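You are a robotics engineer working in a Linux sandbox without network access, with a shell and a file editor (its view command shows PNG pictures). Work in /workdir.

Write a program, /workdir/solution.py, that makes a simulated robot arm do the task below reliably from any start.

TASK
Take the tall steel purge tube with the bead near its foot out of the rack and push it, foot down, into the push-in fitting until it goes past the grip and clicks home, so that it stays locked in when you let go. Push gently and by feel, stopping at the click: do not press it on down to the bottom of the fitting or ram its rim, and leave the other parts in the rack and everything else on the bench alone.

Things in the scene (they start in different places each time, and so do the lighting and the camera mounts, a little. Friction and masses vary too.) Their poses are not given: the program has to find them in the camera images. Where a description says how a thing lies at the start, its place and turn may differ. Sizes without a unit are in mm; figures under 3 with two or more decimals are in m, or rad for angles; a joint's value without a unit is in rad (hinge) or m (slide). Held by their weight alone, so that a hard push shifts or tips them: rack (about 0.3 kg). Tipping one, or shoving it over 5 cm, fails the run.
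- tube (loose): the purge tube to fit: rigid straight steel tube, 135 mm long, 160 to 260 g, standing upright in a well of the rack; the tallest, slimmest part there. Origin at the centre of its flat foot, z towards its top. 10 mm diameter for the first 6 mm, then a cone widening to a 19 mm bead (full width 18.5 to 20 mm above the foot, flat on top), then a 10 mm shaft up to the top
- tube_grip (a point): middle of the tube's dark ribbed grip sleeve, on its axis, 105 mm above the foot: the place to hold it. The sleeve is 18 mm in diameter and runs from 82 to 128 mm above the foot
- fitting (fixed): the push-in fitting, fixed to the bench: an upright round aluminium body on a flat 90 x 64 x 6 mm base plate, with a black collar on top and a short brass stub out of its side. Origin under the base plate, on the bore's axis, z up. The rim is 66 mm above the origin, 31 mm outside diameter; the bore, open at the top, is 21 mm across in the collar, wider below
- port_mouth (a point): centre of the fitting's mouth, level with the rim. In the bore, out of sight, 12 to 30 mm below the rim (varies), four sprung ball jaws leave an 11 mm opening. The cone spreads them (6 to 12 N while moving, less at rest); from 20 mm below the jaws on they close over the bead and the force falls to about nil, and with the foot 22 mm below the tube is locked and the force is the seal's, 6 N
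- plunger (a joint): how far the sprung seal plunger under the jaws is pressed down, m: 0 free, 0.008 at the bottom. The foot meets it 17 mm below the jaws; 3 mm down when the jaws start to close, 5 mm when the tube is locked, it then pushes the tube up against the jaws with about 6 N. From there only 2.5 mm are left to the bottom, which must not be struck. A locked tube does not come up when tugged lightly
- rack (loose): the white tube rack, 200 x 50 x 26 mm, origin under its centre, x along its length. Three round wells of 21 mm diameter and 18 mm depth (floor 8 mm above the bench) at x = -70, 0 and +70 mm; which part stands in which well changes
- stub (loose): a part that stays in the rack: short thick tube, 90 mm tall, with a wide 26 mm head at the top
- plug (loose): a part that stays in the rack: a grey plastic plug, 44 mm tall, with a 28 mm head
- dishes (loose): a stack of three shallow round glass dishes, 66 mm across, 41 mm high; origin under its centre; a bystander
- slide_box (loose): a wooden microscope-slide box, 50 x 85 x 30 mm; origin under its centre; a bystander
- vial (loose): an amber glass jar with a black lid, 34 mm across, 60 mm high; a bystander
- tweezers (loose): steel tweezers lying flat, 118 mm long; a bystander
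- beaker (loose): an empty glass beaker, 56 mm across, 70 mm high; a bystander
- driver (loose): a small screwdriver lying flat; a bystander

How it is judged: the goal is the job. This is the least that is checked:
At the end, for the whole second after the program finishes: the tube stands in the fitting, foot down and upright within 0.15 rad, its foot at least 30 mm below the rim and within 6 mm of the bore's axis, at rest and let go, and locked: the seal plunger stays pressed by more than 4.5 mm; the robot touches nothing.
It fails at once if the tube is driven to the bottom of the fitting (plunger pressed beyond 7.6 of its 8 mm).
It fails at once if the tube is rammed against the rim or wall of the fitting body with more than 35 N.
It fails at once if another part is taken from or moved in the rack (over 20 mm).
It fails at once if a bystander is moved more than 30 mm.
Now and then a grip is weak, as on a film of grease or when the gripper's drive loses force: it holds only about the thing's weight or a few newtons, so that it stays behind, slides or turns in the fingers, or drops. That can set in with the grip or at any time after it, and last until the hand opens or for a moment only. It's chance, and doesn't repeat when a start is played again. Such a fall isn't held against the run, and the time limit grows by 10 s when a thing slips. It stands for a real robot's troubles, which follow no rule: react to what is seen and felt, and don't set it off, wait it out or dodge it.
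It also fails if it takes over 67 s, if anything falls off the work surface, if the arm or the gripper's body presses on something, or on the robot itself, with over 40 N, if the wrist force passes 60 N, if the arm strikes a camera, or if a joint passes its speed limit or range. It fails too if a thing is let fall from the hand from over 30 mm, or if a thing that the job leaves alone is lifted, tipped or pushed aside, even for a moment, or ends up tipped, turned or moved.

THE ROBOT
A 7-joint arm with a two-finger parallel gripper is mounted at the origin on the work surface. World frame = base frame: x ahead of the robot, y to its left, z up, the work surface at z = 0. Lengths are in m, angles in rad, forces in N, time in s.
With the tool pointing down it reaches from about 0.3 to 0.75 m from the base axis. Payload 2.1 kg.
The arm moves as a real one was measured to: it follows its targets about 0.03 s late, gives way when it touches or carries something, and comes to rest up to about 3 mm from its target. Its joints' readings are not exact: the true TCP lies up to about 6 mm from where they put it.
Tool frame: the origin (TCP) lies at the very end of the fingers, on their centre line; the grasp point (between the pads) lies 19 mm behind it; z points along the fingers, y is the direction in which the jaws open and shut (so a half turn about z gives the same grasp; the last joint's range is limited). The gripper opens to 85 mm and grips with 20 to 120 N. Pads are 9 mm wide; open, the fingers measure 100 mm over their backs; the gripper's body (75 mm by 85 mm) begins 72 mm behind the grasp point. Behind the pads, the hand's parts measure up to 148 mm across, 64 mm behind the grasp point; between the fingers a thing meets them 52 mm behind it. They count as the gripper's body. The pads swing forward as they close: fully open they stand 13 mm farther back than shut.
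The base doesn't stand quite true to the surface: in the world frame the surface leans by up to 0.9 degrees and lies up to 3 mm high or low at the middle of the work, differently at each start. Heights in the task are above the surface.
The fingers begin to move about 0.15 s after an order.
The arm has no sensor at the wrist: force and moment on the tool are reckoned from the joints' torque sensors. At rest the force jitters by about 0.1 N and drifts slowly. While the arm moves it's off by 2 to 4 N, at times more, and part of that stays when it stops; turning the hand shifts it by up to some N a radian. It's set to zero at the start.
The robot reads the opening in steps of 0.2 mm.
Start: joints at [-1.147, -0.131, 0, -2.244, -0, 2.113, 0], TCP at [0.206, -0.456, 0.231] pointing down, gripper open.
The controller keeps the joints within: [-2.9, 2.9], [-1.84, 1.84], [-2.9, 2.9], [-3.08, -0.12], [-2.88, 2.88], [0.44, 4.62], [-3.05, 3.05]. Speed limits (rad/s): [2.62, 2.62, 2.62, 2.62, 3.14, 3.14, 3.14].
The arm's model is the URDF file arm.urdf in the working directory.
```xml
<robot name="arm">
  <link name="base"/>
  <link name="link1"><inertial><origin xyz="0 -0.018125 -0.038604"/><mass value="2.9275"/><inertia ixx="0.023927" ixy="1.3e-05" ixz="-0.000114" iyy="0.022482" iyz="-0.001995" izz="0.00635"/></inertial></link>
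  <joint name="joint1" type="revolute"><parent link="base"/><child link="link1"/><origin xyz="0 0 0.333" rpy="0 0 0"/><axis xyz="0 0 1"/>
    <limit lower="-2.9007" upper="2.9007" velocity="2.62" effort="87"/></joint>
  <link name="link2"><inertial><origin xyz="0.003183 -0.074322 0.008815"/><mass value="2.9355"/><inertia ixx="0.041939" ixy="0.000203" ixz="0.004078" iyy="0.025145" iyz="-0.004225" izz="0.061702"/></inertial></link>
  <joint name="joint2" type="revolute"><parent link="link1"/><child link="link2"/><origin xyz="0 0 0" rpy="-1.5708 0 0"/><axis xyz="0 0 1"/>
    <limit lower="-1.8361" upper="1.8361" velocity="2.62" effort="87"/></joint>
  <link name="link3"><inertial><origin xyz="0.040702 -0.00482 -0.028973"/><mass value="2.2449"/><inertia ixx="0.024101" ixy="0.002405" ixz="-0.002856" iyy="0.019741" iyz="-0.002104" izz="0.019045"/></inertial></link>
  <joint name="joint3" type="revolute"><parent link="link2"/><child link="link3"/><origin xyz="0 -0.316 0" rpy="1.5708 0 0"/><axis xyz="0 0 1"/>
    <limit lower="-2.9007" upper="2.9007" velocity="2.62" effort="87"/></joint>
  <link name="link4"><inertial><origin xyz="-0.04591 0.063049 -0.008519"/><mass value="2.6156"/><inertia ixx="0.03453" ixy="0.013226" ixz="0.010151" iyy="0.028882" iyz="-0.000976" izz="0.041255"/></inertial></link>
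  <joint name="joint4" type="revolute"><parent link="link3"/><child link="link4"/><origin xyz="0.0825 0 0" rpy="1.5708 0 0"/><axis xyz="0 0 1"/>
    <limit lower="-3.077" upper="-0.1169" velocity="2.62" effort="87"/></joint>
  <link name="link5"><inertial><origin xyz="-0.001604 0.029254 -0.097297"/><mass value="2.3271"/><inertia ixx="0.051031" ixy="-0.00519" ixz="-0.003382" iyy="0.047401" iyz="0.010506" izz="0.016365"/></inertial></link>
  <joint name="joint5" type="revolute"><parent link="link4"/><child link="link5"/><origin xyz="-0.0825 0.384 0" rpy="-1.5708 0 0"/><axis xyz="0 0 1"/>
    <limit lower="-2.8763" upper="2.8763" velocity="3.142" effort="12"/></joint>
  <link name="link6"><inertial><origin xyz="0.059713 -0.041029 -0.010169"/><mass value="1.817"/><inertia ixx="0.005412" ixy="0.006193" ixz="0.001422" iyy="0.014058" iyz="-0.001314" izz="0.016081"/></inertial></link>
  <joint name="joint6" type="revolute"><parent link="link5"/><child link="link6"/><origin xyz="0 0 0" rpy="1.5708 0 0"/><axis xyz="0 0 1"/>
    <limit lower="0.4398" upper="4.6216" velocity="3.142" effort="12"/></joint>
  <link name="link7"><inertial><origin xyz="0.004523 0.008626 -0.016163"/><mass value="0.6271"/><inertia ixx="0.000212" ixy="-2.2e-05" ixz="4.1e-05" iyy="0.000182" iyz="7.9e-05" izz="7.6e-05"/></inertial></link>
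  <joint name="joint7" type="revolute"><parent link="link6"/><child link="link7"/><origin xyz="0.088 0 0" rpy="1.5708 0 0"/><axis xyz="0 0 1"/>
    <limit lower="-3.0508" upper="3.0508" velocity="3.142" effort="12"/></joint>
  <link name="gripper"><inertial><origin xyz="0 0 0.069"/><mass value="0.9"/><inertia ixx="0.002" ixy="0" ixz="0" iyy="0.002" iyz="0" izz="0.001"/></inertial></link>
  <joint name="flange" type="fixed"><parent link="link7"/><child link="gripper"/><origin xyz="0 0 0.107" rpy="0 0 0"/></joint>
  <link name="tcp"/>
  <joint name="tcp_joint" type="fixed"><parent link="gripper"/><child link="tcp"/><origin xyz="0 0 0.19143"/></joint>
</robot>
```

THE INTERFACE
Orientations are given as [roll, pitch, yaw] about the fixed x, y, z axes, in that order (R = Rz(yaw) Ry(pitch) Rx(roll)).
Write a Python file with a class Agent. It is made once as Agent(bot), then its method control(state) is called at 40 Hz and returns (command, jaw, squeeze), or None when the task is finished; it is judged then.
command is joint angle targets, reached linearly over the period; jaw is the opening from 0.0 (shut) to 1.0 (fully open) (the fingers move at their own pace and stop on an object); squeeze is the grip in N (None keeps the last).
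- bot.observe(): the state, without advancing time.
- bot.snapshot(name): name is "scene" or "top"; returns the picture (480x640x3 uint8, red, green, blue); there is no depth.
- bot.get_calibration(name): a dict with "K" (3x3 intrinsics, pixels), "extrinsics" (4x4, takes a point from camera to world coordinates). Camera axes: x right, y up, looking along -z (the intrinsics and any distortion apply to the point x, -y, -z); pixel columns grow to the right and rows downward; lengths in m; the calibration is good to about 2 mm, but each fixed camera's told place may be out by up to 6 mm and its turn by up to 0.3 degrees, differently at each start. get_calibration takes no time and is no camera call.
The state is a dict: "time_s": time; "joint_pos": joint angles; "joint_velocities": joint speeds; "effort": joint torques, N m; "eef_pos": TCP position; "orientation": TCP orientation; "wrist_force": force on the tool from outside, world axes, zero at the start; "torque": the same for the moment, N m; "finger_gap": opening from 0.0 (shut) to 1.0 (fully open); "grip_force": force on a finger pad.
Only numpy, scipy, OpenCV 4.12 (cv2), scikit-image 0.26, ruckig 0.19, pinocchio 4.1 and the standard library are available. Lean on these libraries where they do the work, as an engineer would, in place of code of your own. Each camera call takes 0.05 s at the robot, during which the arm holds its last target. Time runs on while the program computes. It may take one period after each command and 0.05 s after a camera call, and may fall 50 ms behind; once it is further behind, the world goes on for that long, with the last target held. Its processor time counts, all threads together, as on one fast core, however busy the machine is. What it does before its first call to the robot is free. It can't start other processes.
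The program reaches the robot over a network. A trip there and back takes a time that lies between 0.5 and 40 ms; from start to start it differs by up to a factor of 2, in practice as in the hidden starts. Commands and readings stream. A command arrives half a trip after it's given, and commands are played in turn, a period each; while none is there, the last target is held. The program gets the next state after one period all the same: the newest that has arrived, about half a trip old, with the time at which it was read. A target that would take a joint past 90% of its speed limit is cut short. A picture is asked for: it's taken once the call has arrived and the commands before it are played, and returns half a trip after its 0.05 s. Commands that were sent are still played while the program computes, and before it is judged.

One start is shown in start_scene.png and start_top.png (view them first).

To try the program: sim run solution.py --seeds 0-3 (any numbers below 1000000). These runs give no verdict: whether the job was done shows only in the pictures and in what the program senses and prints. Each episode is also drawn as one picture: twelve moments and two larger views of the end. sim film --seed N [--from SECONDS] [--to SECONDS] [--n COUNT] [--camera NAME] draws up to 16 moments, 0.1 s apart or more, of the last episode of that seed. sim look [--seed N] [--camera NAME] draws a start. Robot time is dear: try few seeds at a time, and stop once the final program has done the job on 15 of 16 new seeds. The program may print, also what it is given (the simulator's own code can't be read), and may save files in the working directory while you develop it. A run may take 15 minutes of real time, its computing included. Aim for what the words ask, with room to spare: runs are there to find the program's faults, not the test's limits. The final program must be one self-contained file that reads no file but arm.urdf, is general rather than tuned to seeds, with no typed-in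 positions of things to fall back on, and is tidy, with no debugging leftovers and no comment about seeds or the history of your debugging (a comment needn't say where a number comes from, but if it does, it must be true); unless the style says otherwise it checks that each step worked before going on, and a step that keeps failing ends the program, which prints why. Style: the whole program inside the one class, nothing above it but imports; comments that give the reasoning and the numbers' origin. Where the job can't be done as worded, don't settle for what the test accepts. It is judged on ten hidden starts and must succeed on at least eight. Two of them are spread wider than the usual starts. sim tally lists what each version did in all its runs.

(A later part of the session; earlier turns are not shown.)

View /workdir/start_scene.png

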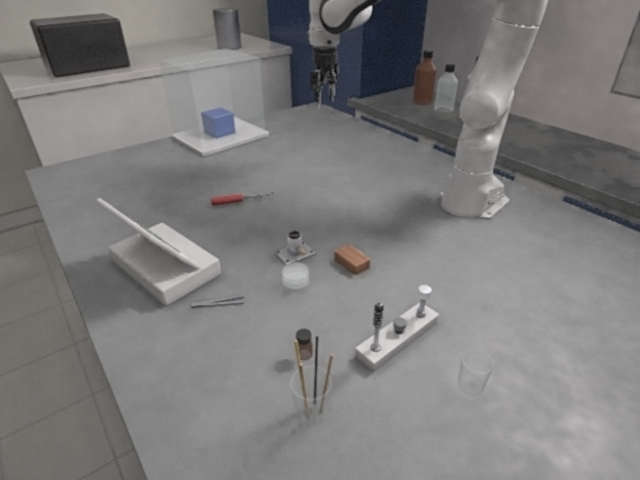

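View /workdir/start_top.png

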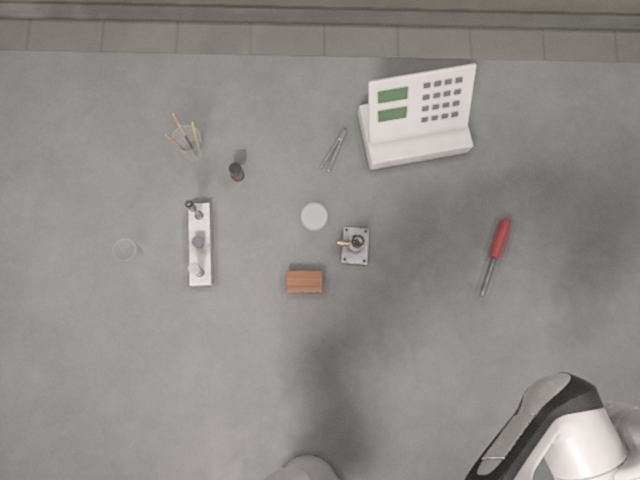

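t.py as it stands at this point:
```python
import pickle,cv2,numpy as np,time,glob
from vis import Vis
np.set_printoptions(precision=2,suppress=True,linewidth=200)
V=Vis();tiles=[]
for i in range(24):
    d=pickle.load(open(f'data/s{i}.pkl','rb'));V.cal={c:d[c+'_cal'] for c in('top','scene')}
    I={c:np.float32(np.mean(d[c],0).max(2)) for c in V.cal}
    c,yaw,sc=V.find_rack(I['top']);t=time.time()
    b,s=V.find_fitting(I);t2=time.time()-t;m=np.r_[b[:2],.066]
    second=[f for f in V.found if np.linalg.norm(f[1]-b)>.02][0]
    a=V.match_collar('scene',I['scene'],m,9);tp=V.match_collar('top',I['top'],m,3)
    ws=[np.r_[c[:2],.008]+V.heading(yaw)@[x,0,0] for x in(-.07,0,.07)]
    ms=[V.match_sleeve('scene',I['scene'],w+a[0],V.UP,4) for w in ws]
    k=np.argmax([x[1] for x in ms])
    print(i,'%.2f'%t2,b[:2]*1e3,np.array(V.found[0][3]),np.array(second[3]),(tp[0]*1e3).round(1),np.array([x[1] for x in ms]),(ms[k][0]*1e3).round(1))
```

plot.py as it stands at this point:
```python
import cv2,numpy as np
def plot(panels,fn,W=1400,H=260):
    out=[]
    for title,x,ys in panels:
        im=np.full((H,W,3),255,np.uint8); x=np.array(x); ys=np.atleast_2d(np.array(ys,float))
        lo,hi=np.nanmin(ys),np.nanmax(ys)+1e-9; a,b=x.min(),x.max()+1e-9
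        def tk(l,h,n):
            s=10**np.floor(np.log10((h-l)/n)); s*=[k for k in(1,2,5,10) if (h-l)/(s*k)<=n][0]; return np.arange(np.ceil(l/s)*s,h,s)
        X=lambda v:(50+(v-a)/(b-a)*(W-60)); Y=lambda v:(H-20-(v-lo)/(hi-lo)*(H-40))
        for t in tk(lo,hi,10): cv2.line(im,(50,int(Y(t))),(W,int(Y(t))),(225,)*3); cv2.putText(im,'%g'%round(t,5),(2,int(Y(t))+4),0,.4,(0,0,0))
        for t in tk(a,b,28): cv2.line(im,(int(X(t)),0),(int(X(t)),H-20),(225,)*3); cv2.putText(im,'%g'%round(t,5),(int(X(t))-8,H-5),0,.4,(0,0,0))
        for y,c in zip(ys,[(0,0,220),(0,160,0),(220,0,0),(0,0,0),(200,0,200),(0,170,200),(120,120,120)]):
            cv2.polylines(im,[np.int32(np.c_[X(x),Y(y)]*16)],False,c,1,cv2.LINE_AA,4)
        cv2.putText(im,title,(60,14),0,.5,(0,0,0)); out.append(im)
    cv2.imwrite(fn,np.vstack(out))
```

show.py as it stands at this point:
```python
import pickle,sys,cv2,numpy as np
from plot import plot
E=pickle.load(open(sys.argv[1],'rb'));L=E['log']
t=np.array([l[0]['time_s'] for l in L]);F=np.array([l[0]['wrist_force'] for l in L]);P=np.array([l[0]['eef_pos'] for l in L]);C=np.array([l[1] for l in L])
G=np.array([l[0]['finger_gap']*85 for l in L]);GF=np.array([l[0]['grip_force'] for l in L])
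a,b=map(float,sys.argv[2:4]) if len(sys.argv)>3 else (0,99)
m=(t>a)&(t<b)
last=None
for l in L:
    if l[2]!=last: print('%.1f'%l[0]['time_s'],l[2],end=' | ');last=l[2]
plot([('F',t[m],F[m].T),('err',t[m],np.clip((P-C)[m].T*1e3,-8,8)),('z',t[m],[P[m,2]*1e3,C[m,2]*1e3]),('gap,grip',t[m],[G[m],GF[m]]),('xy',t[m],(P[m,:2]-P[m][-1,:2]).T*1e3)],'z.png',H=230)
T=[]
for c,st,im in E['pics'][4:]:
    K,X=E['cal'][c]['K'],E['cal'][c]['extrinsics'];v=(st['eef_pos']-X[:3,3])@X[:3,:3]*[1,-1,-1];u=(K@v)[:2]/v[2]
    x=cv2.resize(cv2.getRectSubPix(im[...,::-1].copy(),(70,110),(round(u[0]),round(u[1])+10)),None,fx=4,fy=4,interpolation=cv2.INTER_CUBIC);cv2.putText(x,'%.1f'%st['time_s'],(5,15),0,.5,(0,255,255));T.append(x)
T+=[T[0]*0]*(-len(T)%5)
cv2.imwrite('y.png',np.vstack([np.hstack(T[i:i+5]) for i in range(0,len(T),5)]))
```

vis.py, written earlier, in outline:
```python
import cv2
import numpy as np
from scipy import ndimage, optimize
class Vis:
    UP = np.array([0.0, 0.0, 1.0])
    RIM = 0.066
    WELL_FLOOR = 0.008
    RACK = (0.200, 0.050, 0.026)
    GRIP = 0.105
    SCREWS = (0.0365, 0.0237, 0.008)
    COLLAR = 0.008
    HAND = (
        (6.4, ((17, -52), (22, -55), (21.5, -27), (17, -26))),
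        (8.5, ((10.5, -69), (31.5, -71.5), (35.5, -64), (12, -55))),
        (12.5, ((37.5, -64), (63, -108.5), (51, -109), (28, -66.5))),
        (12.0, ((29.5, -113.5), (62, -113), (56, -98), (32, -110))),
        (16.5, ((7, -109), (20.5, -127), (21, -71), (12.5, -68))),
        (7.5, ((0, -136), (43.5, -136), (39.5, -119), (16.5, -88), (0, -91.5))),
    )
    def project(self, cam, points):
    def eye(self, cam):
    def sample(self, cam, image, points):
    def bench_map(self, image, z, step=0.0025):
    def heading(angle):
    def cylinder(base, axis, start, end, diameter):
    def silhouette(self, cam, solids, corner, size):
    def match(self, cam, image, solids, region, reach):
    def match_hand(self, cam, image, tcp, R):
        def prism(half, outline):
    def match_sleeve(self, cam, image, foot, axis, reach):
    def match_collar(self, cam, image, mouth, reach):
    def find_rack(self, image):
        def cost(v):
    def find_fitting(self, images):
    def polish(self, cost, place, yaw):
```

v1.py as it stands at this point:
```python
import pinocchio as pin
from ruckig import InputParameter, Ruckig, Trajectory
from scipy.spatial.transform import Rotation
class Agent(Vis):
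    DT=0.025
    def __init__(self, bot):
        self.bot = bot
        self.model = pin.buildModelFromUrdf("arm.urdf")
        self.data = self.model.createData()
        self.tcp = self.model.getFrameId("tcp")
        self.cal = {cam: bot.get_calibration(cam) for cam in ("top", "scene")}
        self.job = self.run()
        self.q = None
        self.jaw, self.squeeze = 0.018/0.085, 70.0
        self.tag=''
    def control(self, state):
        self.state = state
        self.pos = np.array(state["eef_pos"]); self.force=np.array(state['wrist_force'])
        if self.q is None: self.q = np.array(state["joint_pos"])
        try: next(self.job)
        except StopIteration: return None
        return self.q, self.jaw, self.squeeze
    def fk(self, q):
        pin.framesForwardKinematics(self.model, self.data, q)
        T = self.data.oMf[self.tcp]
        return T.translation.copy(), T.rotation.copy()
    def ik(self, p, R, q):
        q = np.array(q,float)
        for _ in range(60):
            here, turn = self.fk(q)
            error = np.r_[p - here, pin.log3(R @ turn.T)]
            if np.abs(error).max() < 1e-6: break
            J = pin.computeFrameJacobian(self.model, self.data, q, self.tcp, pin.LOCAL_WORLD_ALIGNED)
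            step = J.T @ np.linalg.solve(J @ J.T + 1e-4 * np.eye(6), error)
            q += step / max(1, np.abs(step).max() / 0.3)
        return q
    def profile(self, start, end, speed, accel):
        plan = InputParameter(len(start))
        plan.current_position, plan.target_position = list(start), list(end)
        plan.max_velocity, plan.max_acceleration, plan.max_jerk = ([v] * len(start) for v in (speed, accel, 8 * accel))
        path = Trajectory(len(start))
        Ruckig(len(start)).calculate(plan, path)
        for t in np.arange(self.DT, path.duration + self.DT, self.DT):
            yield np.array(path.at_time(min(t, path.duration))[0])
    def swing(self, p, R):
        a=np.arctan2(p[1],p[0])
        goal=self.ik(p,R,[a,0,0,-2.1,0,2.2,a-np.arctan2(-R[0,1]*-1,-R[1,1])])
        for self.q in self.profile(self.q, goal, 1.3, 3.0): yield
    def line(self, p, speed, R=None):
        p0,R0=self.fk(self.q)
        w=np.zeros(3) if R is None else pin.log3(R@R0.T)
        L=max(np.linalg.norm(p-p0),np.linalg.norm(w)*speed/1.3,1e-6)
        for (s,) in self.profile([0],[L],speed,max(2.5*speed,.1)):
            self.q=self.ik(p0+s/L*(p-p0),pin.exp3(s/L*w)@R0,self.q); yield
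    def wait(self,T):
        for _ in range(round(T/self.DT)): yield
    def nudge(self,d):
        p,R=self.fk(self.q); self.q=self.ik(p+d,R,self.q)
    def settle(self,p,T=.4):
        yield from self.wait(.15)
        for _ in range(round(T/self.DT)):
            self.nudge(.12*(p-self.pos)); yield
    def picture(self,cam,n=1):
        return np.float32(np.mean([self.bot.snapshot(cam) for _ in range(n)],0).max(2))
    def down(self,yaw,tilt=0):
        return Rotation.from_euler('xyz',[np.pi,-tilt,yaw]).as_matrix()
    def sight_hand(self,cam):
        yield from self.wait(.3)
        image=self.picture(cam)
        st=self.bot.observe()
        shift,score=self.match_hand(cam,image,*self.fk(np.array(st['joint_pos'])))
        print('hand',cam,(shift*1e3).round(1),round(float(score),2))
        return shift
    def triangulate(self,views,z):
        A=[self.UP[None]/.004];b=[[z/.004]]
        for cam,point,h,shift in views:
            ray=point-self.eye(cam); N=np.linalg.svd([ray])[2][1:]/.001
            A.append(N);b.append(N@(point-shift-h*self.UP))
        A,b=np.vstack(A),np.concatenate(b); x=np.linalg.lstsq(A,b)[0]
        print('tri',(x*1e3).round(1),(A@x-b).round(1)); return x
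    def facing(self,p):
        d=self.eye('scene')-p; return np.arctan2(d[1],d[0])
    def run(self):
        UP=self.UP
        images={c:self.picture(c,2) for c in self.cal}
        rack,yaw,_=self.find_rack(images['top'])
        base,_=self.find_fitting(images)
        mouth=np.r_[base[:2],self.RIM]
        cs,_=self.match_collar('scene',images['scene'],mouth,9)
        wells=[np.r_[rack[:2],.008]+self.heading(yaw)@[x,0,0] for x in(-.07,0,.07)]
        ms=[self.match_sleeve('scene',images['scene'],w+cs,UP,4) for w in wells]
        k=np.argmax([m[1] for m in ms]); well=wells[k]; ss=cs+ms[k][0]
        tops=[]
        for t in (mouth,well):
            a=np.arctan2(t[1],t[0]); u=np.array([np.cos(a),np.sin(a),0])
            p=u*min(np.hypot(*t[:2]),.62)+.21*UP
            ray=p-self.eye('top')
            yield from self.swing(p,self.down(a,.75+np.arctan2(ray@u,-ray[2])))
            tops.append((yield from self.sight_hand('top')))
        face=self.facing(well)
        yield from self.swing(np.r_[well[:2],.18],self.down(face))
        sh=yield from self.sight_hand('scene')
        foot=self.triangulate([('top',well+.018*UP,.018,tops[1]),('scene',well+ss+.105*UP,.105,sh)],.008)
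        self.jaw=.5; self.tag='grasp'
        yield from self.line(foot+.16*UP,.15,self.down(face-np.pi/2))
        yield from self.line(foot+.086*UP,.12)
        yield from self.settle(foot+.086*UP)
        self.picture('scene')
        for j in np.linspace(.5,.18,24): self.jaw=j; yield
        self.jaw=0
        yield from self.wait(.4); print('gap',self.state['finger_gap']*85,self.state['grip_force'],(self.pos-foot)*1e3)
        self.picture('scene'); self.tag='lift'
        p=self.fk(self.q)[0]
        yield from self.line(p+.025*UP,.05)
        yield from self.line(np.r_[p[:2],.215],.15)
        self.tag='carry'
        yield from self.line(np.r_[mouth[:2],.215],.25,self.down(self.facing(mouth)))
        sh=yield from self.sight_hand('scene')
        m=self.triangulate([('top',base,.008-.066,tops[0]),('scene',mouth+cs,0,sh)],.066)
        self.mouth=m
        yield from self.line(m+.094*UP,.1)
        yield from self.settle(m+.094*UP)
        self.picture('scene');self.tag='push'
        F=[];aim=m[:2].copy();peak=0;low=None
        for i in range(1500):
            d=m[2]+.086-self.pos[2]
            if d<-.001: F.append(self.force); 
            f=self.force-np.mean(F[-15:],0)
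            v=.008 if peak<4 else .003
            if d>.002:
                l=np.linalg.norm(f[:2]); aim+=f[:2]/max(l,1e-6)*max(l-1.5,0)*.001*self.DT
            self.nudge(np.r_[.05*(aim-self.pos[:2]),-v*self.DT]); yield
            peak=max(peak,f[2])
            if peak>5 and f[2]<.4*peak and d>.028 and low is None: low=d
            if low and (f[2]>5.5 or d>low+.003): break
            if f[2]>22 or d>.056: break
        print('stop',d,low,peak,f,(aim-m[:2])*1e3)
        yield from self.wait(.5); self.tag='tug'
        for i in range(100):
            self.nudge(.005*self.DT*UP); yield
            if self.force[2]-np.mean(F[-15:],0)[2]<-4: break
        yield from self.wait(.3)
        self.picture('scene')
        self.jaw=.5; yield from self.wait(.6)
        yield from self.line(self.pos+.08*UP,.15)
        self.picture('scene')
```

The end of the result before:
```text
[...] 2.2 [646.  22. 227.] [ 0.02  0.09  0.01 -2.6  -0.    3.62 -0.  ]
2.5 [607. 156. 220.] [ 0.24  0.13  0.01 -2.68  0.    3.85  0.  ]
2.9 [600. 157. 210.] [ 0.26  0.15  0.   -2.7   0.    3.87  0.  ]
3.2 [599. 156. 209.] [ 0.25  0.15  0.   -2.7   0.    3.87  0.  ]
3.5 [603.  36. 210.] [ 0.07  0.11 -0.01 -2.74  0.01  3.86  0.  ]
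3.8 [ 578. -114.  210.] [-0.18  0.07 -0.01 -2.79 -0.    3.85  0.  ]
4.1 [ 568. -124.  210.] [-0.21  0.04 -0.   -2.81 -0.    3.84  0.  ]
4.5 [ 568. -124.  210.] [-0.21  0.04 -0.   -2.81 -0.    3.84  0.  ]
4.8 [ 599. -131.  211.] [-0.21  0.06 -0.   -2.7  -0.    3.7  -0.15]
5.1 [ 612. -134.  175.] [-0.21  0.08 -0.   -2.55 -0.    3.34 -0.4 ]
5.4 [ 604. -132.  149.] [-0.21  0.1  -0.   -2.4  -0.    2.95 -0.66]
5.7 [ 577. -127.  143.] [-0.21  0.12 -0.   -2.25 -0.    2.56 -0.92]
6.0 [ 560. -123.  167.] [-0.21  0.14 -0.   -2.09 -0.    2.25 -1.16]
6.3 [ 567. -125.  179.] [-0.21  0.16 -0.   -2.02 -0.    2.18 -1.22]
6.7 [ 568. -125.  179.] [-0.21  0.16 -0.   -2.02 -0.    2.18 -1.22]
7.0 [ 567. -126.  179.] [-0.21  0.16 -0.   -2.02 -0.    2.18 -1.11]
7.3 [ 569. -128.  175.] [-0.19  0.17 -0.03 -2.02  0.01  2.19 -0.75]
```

```bash
cd /workdir; python - <<'E'
s=open('v1.py').read()
a=s.index("    def profile");b=s.index("    def wait")
s=s[:a]+'''    def route(self,q,p,R):
        p0,R0=self.fk(q); w=pin.log3(R@R0.T)
        n=int(max(np.linalg.norm(p-p0)/.01,np.linalg.norm(w)/.04))+1
        knots=[q]
        for u in np.arange(1,n+1)/n:
            seed=knots[-1].copy(); seed[2]-=np.clip(.2*seed[2],-.02,.02)
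            knots.append(self.ik(p0+u*(p-p0),pin.exp3(u*w)@R0,seed))
        return np.array(knots),np.linalg.norm(p-p0)/n
    def line(self, p, speed, R=None):
        knots,ds=self.route(self.q,p,self.fk(self.q)[1] if R is None else R)
        clock=np.r_[0,np.cumsum(np.maximum(np.abs(np.diff(knots,axis=0)).max(1)/1.4,ds/speed)+1e-6)]
        plan = InputParameter(1)
        plan.target_position=[clock[-1]]; plan.max_velocity=[1];plan.max_acceleration=[3];plan.max_jerk=[25]
        path = Trajectory(1)
        Ruckig(1).calculate(plan, path)
        for t in np.arange(self.DT, path.duration + self.DT, self.DT):
            s=path.at_time(min(t,path.duration))[0][0]
            self.q=np.array([np.interp(s,clock,k) for k in knots.T]); yield
    def swing(self,p,R): yield from self.line(p,.45,R)
'''+s[b:]
s=s.replace("u*min(np.hypot(*t[:2]),.62)+.21*UP","u*np.clip(np.hypot(*t[:2]),.56,.64)+.23*UP").replace(".75+np.arctan2",".7+np.arctan2").replace("np.r_[well[:2],.18]","np.r_[well[:2],.19]")
open('v1.py','w').write(s)
E
cat vis.py v1.py > tmp.py; cat > t.py <<'E'
import pickle,numpy as np,itertools
from tmp import Agent
d=pickle.load(open('data/s0.pkl','rb'))
class B:
    def get_calibration(s,c): return d[c+'_cal']
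A=Agent(B());UP=A.UP;allq=[];Ts=[];V=0;acc=0
pts=[np.array([x,y,0]) for x in(.36,.52,.7) for y in(-.4,-.1,.15,.38) if np.hypot(x,y)<.78]
for m,w in itertools.permutations(pts,2):
    A.q=d['st']['joint_pos'].copy();Q=[A.q]
    def go(p,R):
        for _ in A.swing(p,R):Q.append(A.q)
        assert np.linalg.norm(A.fk(A.q)[0]-p)<1e-3,(p,m,w)
    for t in(m,w):
        a=np.arctan2(t[1],t[0]); u=np.array([np.cos(a),np.sin(a),0]);p=u*np.clip(np.hypot(*t[:2]),.56,.64)+.23*UP;ray=p-A.eye('top')
        go(p,A.down(a,.7+np.arctan2(ray@u,-ray[2])))
    go(w+.19*UP,A.down(A.facing(w)));Ts.append(len(Q)/40)
    go(w+.09*UP,A.down(A.facing(w)-1.57));go(m+.2*UP,A.down(A.facing(m)))
    allq+=Q;V=max(V,np.abs(np.diff(Q,axis=0)).max()*40);acc=max(acc,np.abs(np.diff(Q,2,axis=0)).max()*1600)
print(np.min(allq,0).round(2),np.max(allq,0).round(2),V,acc,np.percentile(Ts,[0,50,100]))
E
python t.py
```

```text
Traceback (most recent call last):
  File "/workdir/t.py", line 16, in <module>
    go(w+.19*UP,A.down(A.facing(w)));Ts.append(len(Q)/40)
    ~~^^^^^^^^^^^^^^^^^^^^^^^^^^^^^^
  File "/workdir/t.py", line 12, in go
    assert np.linalg.norm(A.fk(A.q)[0]-p)<1e-3,(p,m,w)
           ^^^^^^^^^^^^^^^^^^^^^^^^^^^^^^^^^^^
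AssertionError: (array([ 0.52, -0.4 ,  0.19]), array([ 0.36, -0.4 ,  0.  ]), array([ 0.52, -0.4 ,  0.  ]))
```

```bash
cd /workdir; sed -i 's/<1e-3,(p,m,w)/<1e-3,(p,A.fk(A.q)[0],print(np.round(Q[::8],2)))/' t.py; python t.py 2>&1 | tail -50
```

```text
[[-1.15 -0.13  0.   -2.25 -0.    2.11 -0.  ]
 [-1.14 -0.15  0.   -2.28  0.01  2.16 -0.  ]
 [-1.11 -0.24  0.02 -2.42  0.04  2.36 -0.03]
 [-1.06 -0.33  0.02 -2.59  0.09  2.63 -0.06]
 [-0.98 -0.35  0.02 -2.72  0.14  2.91 -0.1 ]
 [-0.85 -0.32 -0.04 -2.81  0.21  3.19 -0.16]
 [-0.63 -0.24 -0.22 -2.87  0.17  3.47 -0.15]
 [-0.56 -0.12 -0.28 -2.89  0.05  3.73 -0.05]
 [-0.56 -0.06 -0.27 -2.89  0.02  3.85 -0.02]
 [-0.57 -0.05 -0.27 -2.89  0.02  3.86 -0.02]
 [-0.57 -0.01 -0.21 -2.84  0.01  3.86 -0.01]
 [-0.6   0.09 -0.1  -2.72  0.    3.86  0.01]
 [-0.61  0.15 -0.05 -2.65 -0.01  3.85  0.01]
 [-0.61  0.15 -0.05 -2.64 -0.01  3.84  0.01]
 [-0.66  0.13 -0.05 -2.63 -0.13  3.79  0.02]
 [-0.75  0.11 -0.04 -2.6  -0.39  3.7   0.09]
 [-0.84  0.11 -0.02 -2.53 -0.67  3.63  0.22]
 [-0.92  0.13  0.   -2.46 -0.95  3.58  0.39]
 [-0.99  0.15  0.04 -2.36 -1.23  3.56  0.6 ]
 [-1.03  0.17  0.06 -2.26 -1.51  3.55  0.82]
 [-1.    0.21  0.04 -2.14 -1.79  3.56  1.07]
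 [-0.92  0.25 -0.04 -2.   -2.07  3.62  1.3 ]
 [-0.82  0.35 -0.11 -1.79 -2.35  3.76  1.49]
 [-0.76  0.49 -0.12 -1.51 -2.59  3.96  1.58]
 [-0.74  0.65 -0.1  -1.23 -2.76  4.15  1.59]
 [-0.72  0.81 -0.08 -0.95 -2.87  4.34  1.57]
 [-0.7   0.96 -0.09 -0.68 -2.91  4.5   1.55]
 [-0.63  1.08 -0.37 -0.51 -2.66  4.61  1.49]
 [-0.57  1.14 -0.65 -0.51 -2.41  4.67  1.43]
 [-0.52  1.19 -0.93 -0.55 -2.15  4.72  1.37]
 [-0.46  1.25 -1.21 -0.58 -1.9   4.77  1.32]
 [-0.4   1.3  -1.49 -0.62 -1.64  4.81  1.26]
 [-0.36  1.37 -1.66 -0.62 -1.58  4.91  1.11]
 [-0.35  1.39 -1.7  -0.62 -1.58  4.93  1.06]]
Traceback (most recent call last):
  File "/workdir/t.py", line 16, in <module>
    go(w+.19*UP,A.down(A.facing(w)));Ts.append(len(Q)/40)
    ~~^^^^^^^^^^^^^^^^^^^^^^^^^^^^^^
  File "/workdir/t.py", line 12, in go
    assert np.linalg.norm(A.fk(A.q)[0]-p)<1e-3,(p,A.fk(A.q)[0],print(np.round(Q[::8],2)))
           ^^^^^^^^^^^^^^^^^^^^^^^^^^^^^^^^^^^
AssertionError: (array([ 0.52, -0.4 ,  0.19]), array([ 0.49032251, -0.37606228,  0.18866852]), None)
```

```bash
cd /workdir; python - <<'E'
s=open('v1.py').read()
s=s.replace("def ik(self, p, R, q):","def ik(self, p, R, q):\n        rows = 3 if R is None else 6").replace("pin.log3(R @ turn.T)]","[] if R is None else pin.log3(R @ turn.T)]").replace("pin.LOCAL_WORLD_ALIGNED)","pin.LOCAL_WORLD_ALIGNED)[:rows]").replace("np.eye(6)","np.eye(rows)")
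s=s.replace('''else R)
        clock''','''else R)
        yield from self.follow(knots,ds,speed)
    def follow(self,knots,ds,speed):
        clock''')
s=s.replace("    def swing(self,p,R): yield from self.line(p,.45,R)\n",'''    def swing(self,p,R):
        a=np.arctan2(p[1],p[0])
        goal=self.ik(p,R,[a,0,0,-2.1,0,2.2,a-np.arctan2(R[0,1],-R[1,1])])
        p0=self.fk(self.q)[0]
        knots=np.array([self.ik(p0+u*(p-p0),None,self.q+u*(goal-self.q)) for u in np.linspace(0,1,41)])
        yield from self.follow(knots,np.linalg.norm(p-p0)/40,.5)
''')
open('v1.py','w').write(s)
E
cat vis.py v1.py > tmp.py; python t.py 2>&1 | tail; cat vis.py v1.py logwrap.py > dev.py; sim run dev.py --seeds 0-1
```

```text
[-1.15 -1.56 -0.07 -3.71 -0.04  1.91 -1.82] [ 0.81  0.67  0.11 -1.36  0.02  4.05  2.01] 1.3999978644190136 60.899598858506465 [3.65  4.775 7.275]
seed 0: ran (30.62 s, 0.6 s of it while the program computed)
  peaks (forces smoothed over 0.04 s; joint_speed as a share of its limit): {'wrist_N': 8.81, 'joint_speed': 0.48}
  printed:
    /workdir/logs/15761026681.pkl
    hand top [3.4 2.3 0.7] 0.93
    hand top [3.5 1.4 0.7] 0.92
    hand scene [-3.7  1.1  1.8] 0.95
    tri [584.9 115.6  12.6] [ 1.1 -0.6  0.2  0.7 -0.2]
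    gap 15.968852459016393 68.40795046787662 [ 0.30228747  0.12145115 86.27185285]
    hand scene [-4.3  1.7  1.6] 0.9
    tri [ 497.7 -171.3   68.9] [ 0.7  0.  -0.2 -0.1 -0.2]
    stop 0.041167773108929884 0.03972549766155309 8.950882095969215 [ 1.01562695 -0.4909912   6.77372607] [0.95100361 0.34585585]
seed 1: ran (30.65 s, 0.53 s of it while the program computed)
  peaks (forces smoothed over 0.04 s; joint_speed as a share of its limit): {'wrist_N': 7.46, 'joint_speed': 0.53}
  printed:
    /workdir/logs/15761080099.pkl
    hand top [-7.4  6.6 -1.4] 0.92
    hand top [-7.2  7.7 -1.3] 0.92
    hand scene [ 3.   1.5 -4.2] 0.95
    tri [ 577.  -133.7    6.3] [-0.4 -0.7  1.2  1.4  0.2]
    gap 15.968852459016393 68.19587817995398 [ 0.28815187 -0.20227263 86.21745159]
    hand scene [ 3.   0.4 -3. ] 0.87
    tri [615.2 152.3  66.3] [ 0.1 -1.   0.8  1.2  0.3]
    stop 0.042777006211777185 0.04083629829820615 8.942425319742409 [0.37571314 0.27131188 5.80870417] [ 0.64848152 -0.96535987]
seed 0 drawn, picture: /workdir/pics/film_32_0.png
seed 1 drawn, picture: /workdir/pics/film_32_1.png
2 run
```

```bash
cd /workdir; cat > prof.py <<'E'
import pickle,sys,numpy as np
from plot import plot
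pan=[]
for f in sys.argv[1:]:
    E=pickle.load(open(f,'rb'));L=[l for l in E['log'] if 'push' in l[2] or 'tug' in l[2] and 'line' not in l[2]]
    if not L: continue
    F=np.array([l[0]['wrist_force'] for l in L]);P=np.array([l[0]['eef_pos'] for l in L]);F-=F[20:35].mean(0)
    pan.append((f,(P[0,2]-P[:,2])*1e3,F.T))
plot(pan,'x.png',H=max(200,600//len(pan)))
E
python prof.py logs/15761026681.pkl logs/15761080099.pkl; python show.py logs/15761080099.pkl 17 30
```

View /workdir/x.png

View /workdir/z.png

View /workdir/y.png

```text
0.0 run/swing/follow | 2.9 run/sight_hand/wait | 3.2 run/swing/follow | 4.3 run/sight_hand/wait | 4.6 run/swing/follow | 6.2 run/sight_hand/wait | 6.5 grasprun/line/follow | 9.3 grasprun/settle/wait | 9.4 grasprun/settle | 9.8 grasprun | 10.5 grasprun/wait | 10.9 liftrun/line/follow | 13.1 carryrun/line/follow | 14.7 carryrun/sight_hand/wait | 15.0 carryrun/line/follow | 16.1 carryrun/settle/wait | 16.3 carryrun/settle | 16.7 pushrun | 25.5 pushrun/wait | 26.0 tugrun | 27.3 tugrun/wait | 28.3 tugrun/line/follow | 29.3 tugrun |
```

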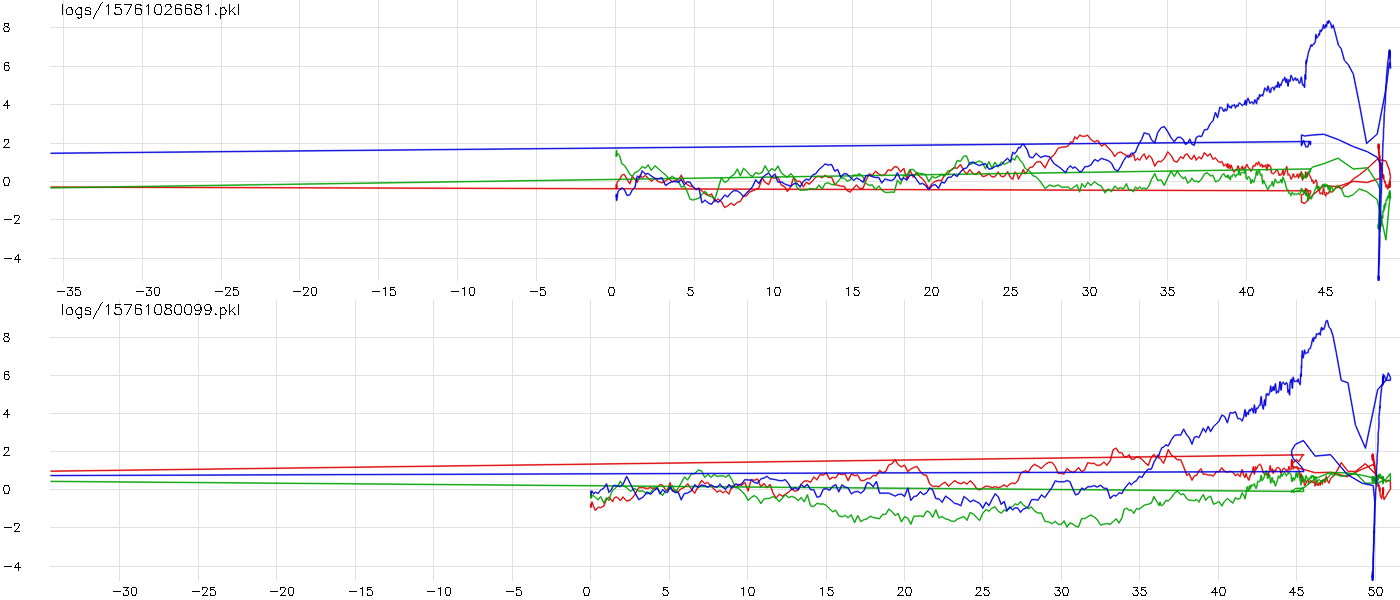

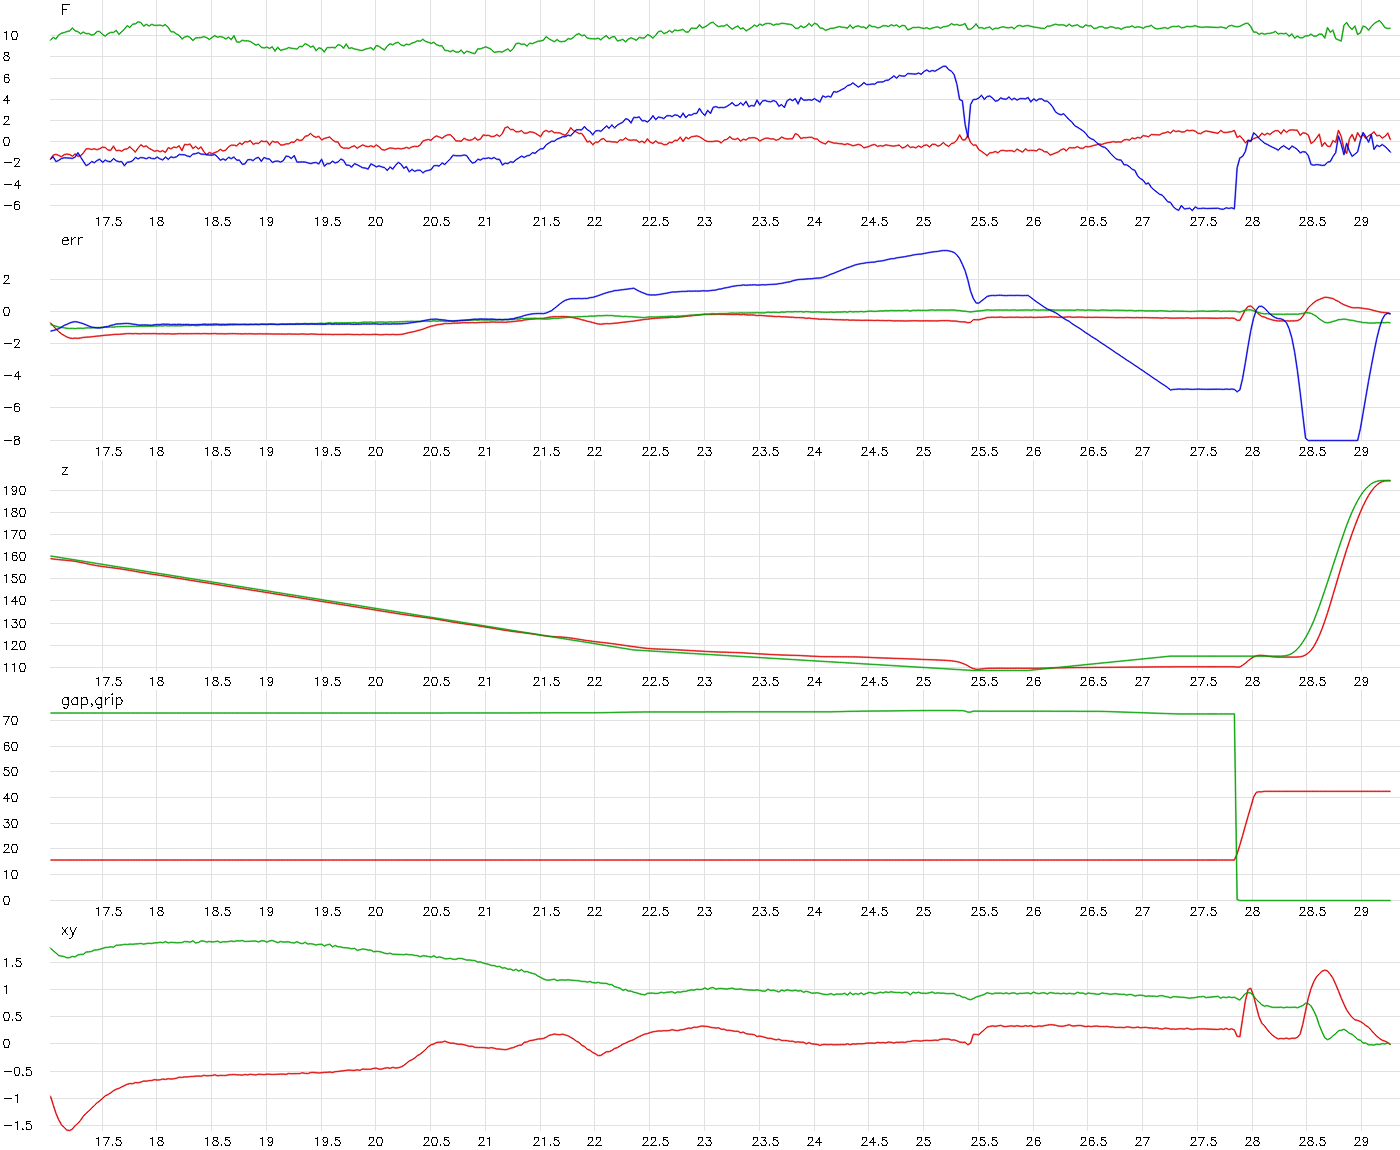

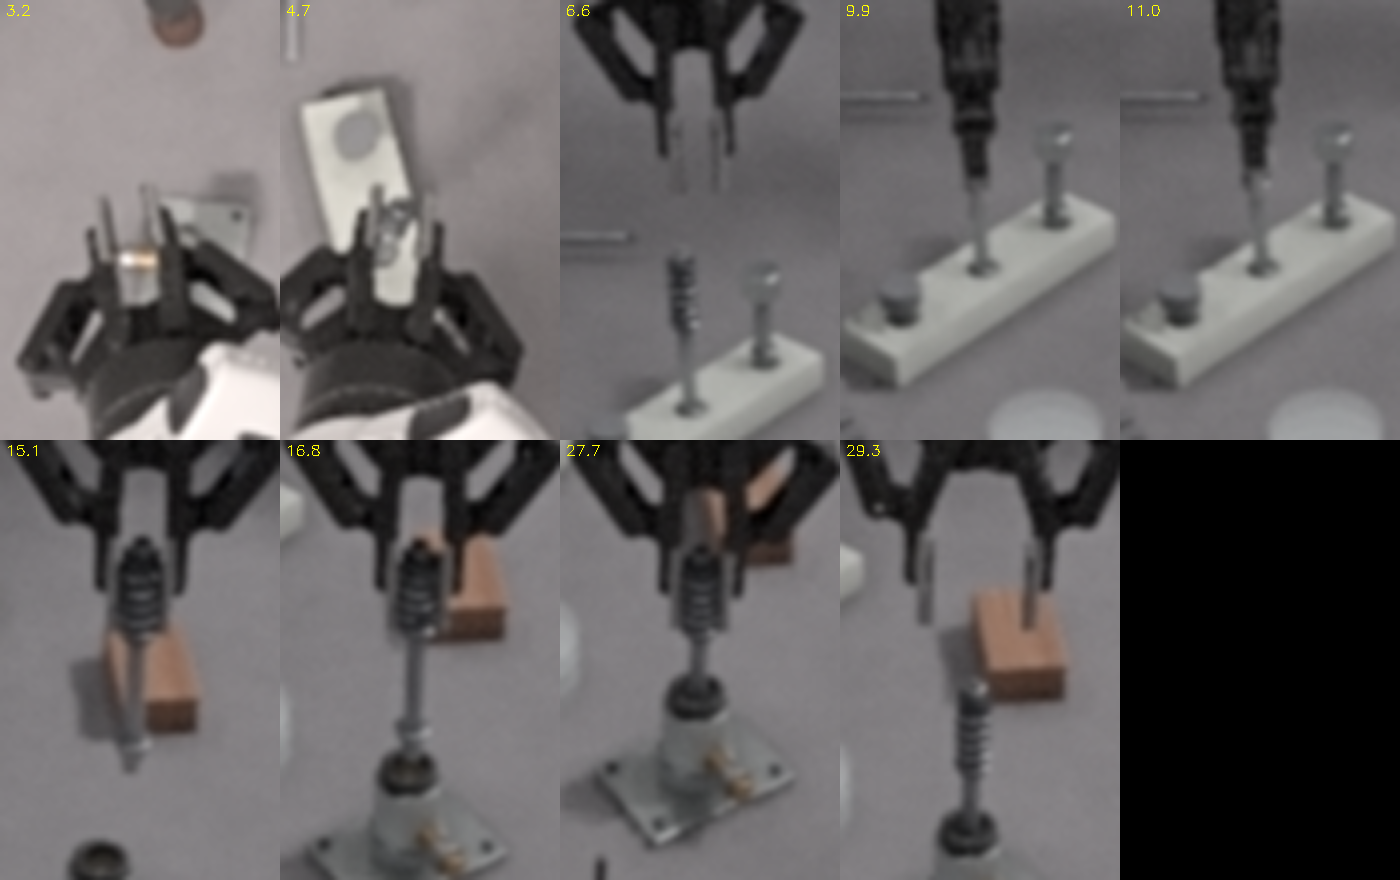

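```bash
cd /workdir; cat > t.py <<'E'
import pickle,numpy as np
from vis import Vis
from scipy.spatial.transform import Rotation as Rot
np.set_printoptions(precision=2,suppress=True,linewidth=200)
V=Vis()
for f in('15761026681','15761080099'):
    E=pickle.load(open(f'logs/{f}.pkl','rb'));L=[l for l in E['log'] if 'push' in l[2]];V.cal=E['cal']
    F=np.array([l[0]['wrist_force'][2] for l in L]);F-=F[20:35].mean();z=np.array([l[0]['eef_pos'][2] for l in L])*1e3;c=np.array([l[1][2] for l in L])*1e3;k=F.argmax()
    print(np.c_[F,z[k]-z,z[k]-c][k-8:k+20].T)
    for c,st,im in E['pics'][9:12]:
        I=np.float32(im.max(2));R=Rot.from_euler('xyz',st['orientation']).as_matrix();s,sc=V.match_hand(c,I,st['eef_pos'],R)
        ray=st['eef_pos']-V.eye(c);ray/=np.linalg.norm(ray);out=[]
        for sl in(-.024,-.012,0,.012,.024,.036):
            d,q=V.match_sleeve(c,I,st['eef_pos']+s-(.086+sl)*V.UP,V.UP,3)
            out.append('%.1f/%.2f'%((sl-np.linalg.lstsq(np.c_[V.UP,ray],d)[0][0])*1e3,q))
        print(s*1e3,sc,out)
d=pickle.load(open('data/s0.pkl','rb'));V.cal={c:d[c+'_cal'] for c in('top','scene')}
import cv2;cv2.imwrite('z.png',np.hstack([d['scene'][0],d['top'][0]])[...,::-1])
E
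python t.py
```

View /workdir/z.png

```text
[[ 7.94  8.19  8.    8.01  8.18  8.08  8.36  8.25  8.41  8.33  8.25  8.02  8.16  7.91  7.53  7.13  6.93  6.33  6.1   5.62  4.09  2.01  2.49  4.82  6.23  5.92  6.63  6.62]
 [-0.41 -0.35 -0.3  -0.26 -0.21 -0.16 -0.1  -0.05  0.    0.05  0.11  0.18  0.27  0.35  0.47  0.59  0.78  0.98  1.23  1.54  1.92  2.39  3.06  3.61  3.83  3.9   3.86  3.85]
 [ 3.19  3.26  3.34  3.41  3.49  3.56  3.64  3.71  3.79  3.86  3.94  4.01  4.09  4.16  4.24  4.31  4.39  4.46  4.54  4.61  4.69  4.76  4.84  4.91  4.99  4.99  4.99  4.99]]
[-4.32  1.73  1.63] 0.898698 ['-4.8/0.43', '2.5/0.75', '1.7/0.77', '1.5/0.78', '4.2/0.70', '16.1/0.26']
[-4.76  1.86  1.85] 0.8999709 ['-3.6/0.39', '4.2/0.71', '3.8/0.71', '3.6/0.71', '3.6/0.66', '29.3/0.18']
[-5.17  1.81  2.23] 0.88240844 ['-2.6/0.46', '3.7/0.78', '3.5/0.78', '3.3/0.78', '3.1/0.77', '13.9/0.34']
[[ 8.41  8.53  8.39  8.48  8.43  8.57  8.72  8.88  8.89  8.56  8.43  8.09  7.2   5.74  5.63  3.4   2.21  5.27  5.76  5.76  5.9   6.14  5.77  6.01  6.07  5.9   5.6   5.66]
 [-0.41 -0.37 -0.33 -0.28 -0.23 -0.16 -0.13 -0.07  0.    0.1   0.22  0.35  0.57  0.88  1.31  1.79  2.43  3.2   3.73  4.01  4.02  3.88  3.75  3.62  3.57  3.55  3.55  3.54]
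 [ 3.22  3.29  3.37  3.44  3.52  3.59  3.66  3.74  3.81  3.89  3.96  4.04  4.11  4.19  4.26  4.34  4.41  4.49  4.56  4.56  4.56  4.56  4.56  4.56  4.56  4.56  4.56  4.56]]
[ 3.02  0.38 -3.03] 0.8651485 ['-8.6/0.41', '2.3/0.72', '2.2/0.74', '2.0/0.74', '8.0/0.60', '19.8/0.13']
[ 2.6   0.31 -2.59] 0.8470834 ['-7.4/0.38', '4.4/0.75', '4.2/0.77', '4.0/0.78', '6.8/0.69', '18.6/0.19']
[ 2.11  0.7  -2.59] 0.78911245 ['-6.2/0.48', '0.3/0.67', '-0.1/0.68', '-0.3/0.69', '5.6/0.56', '54.7/0.24']
```

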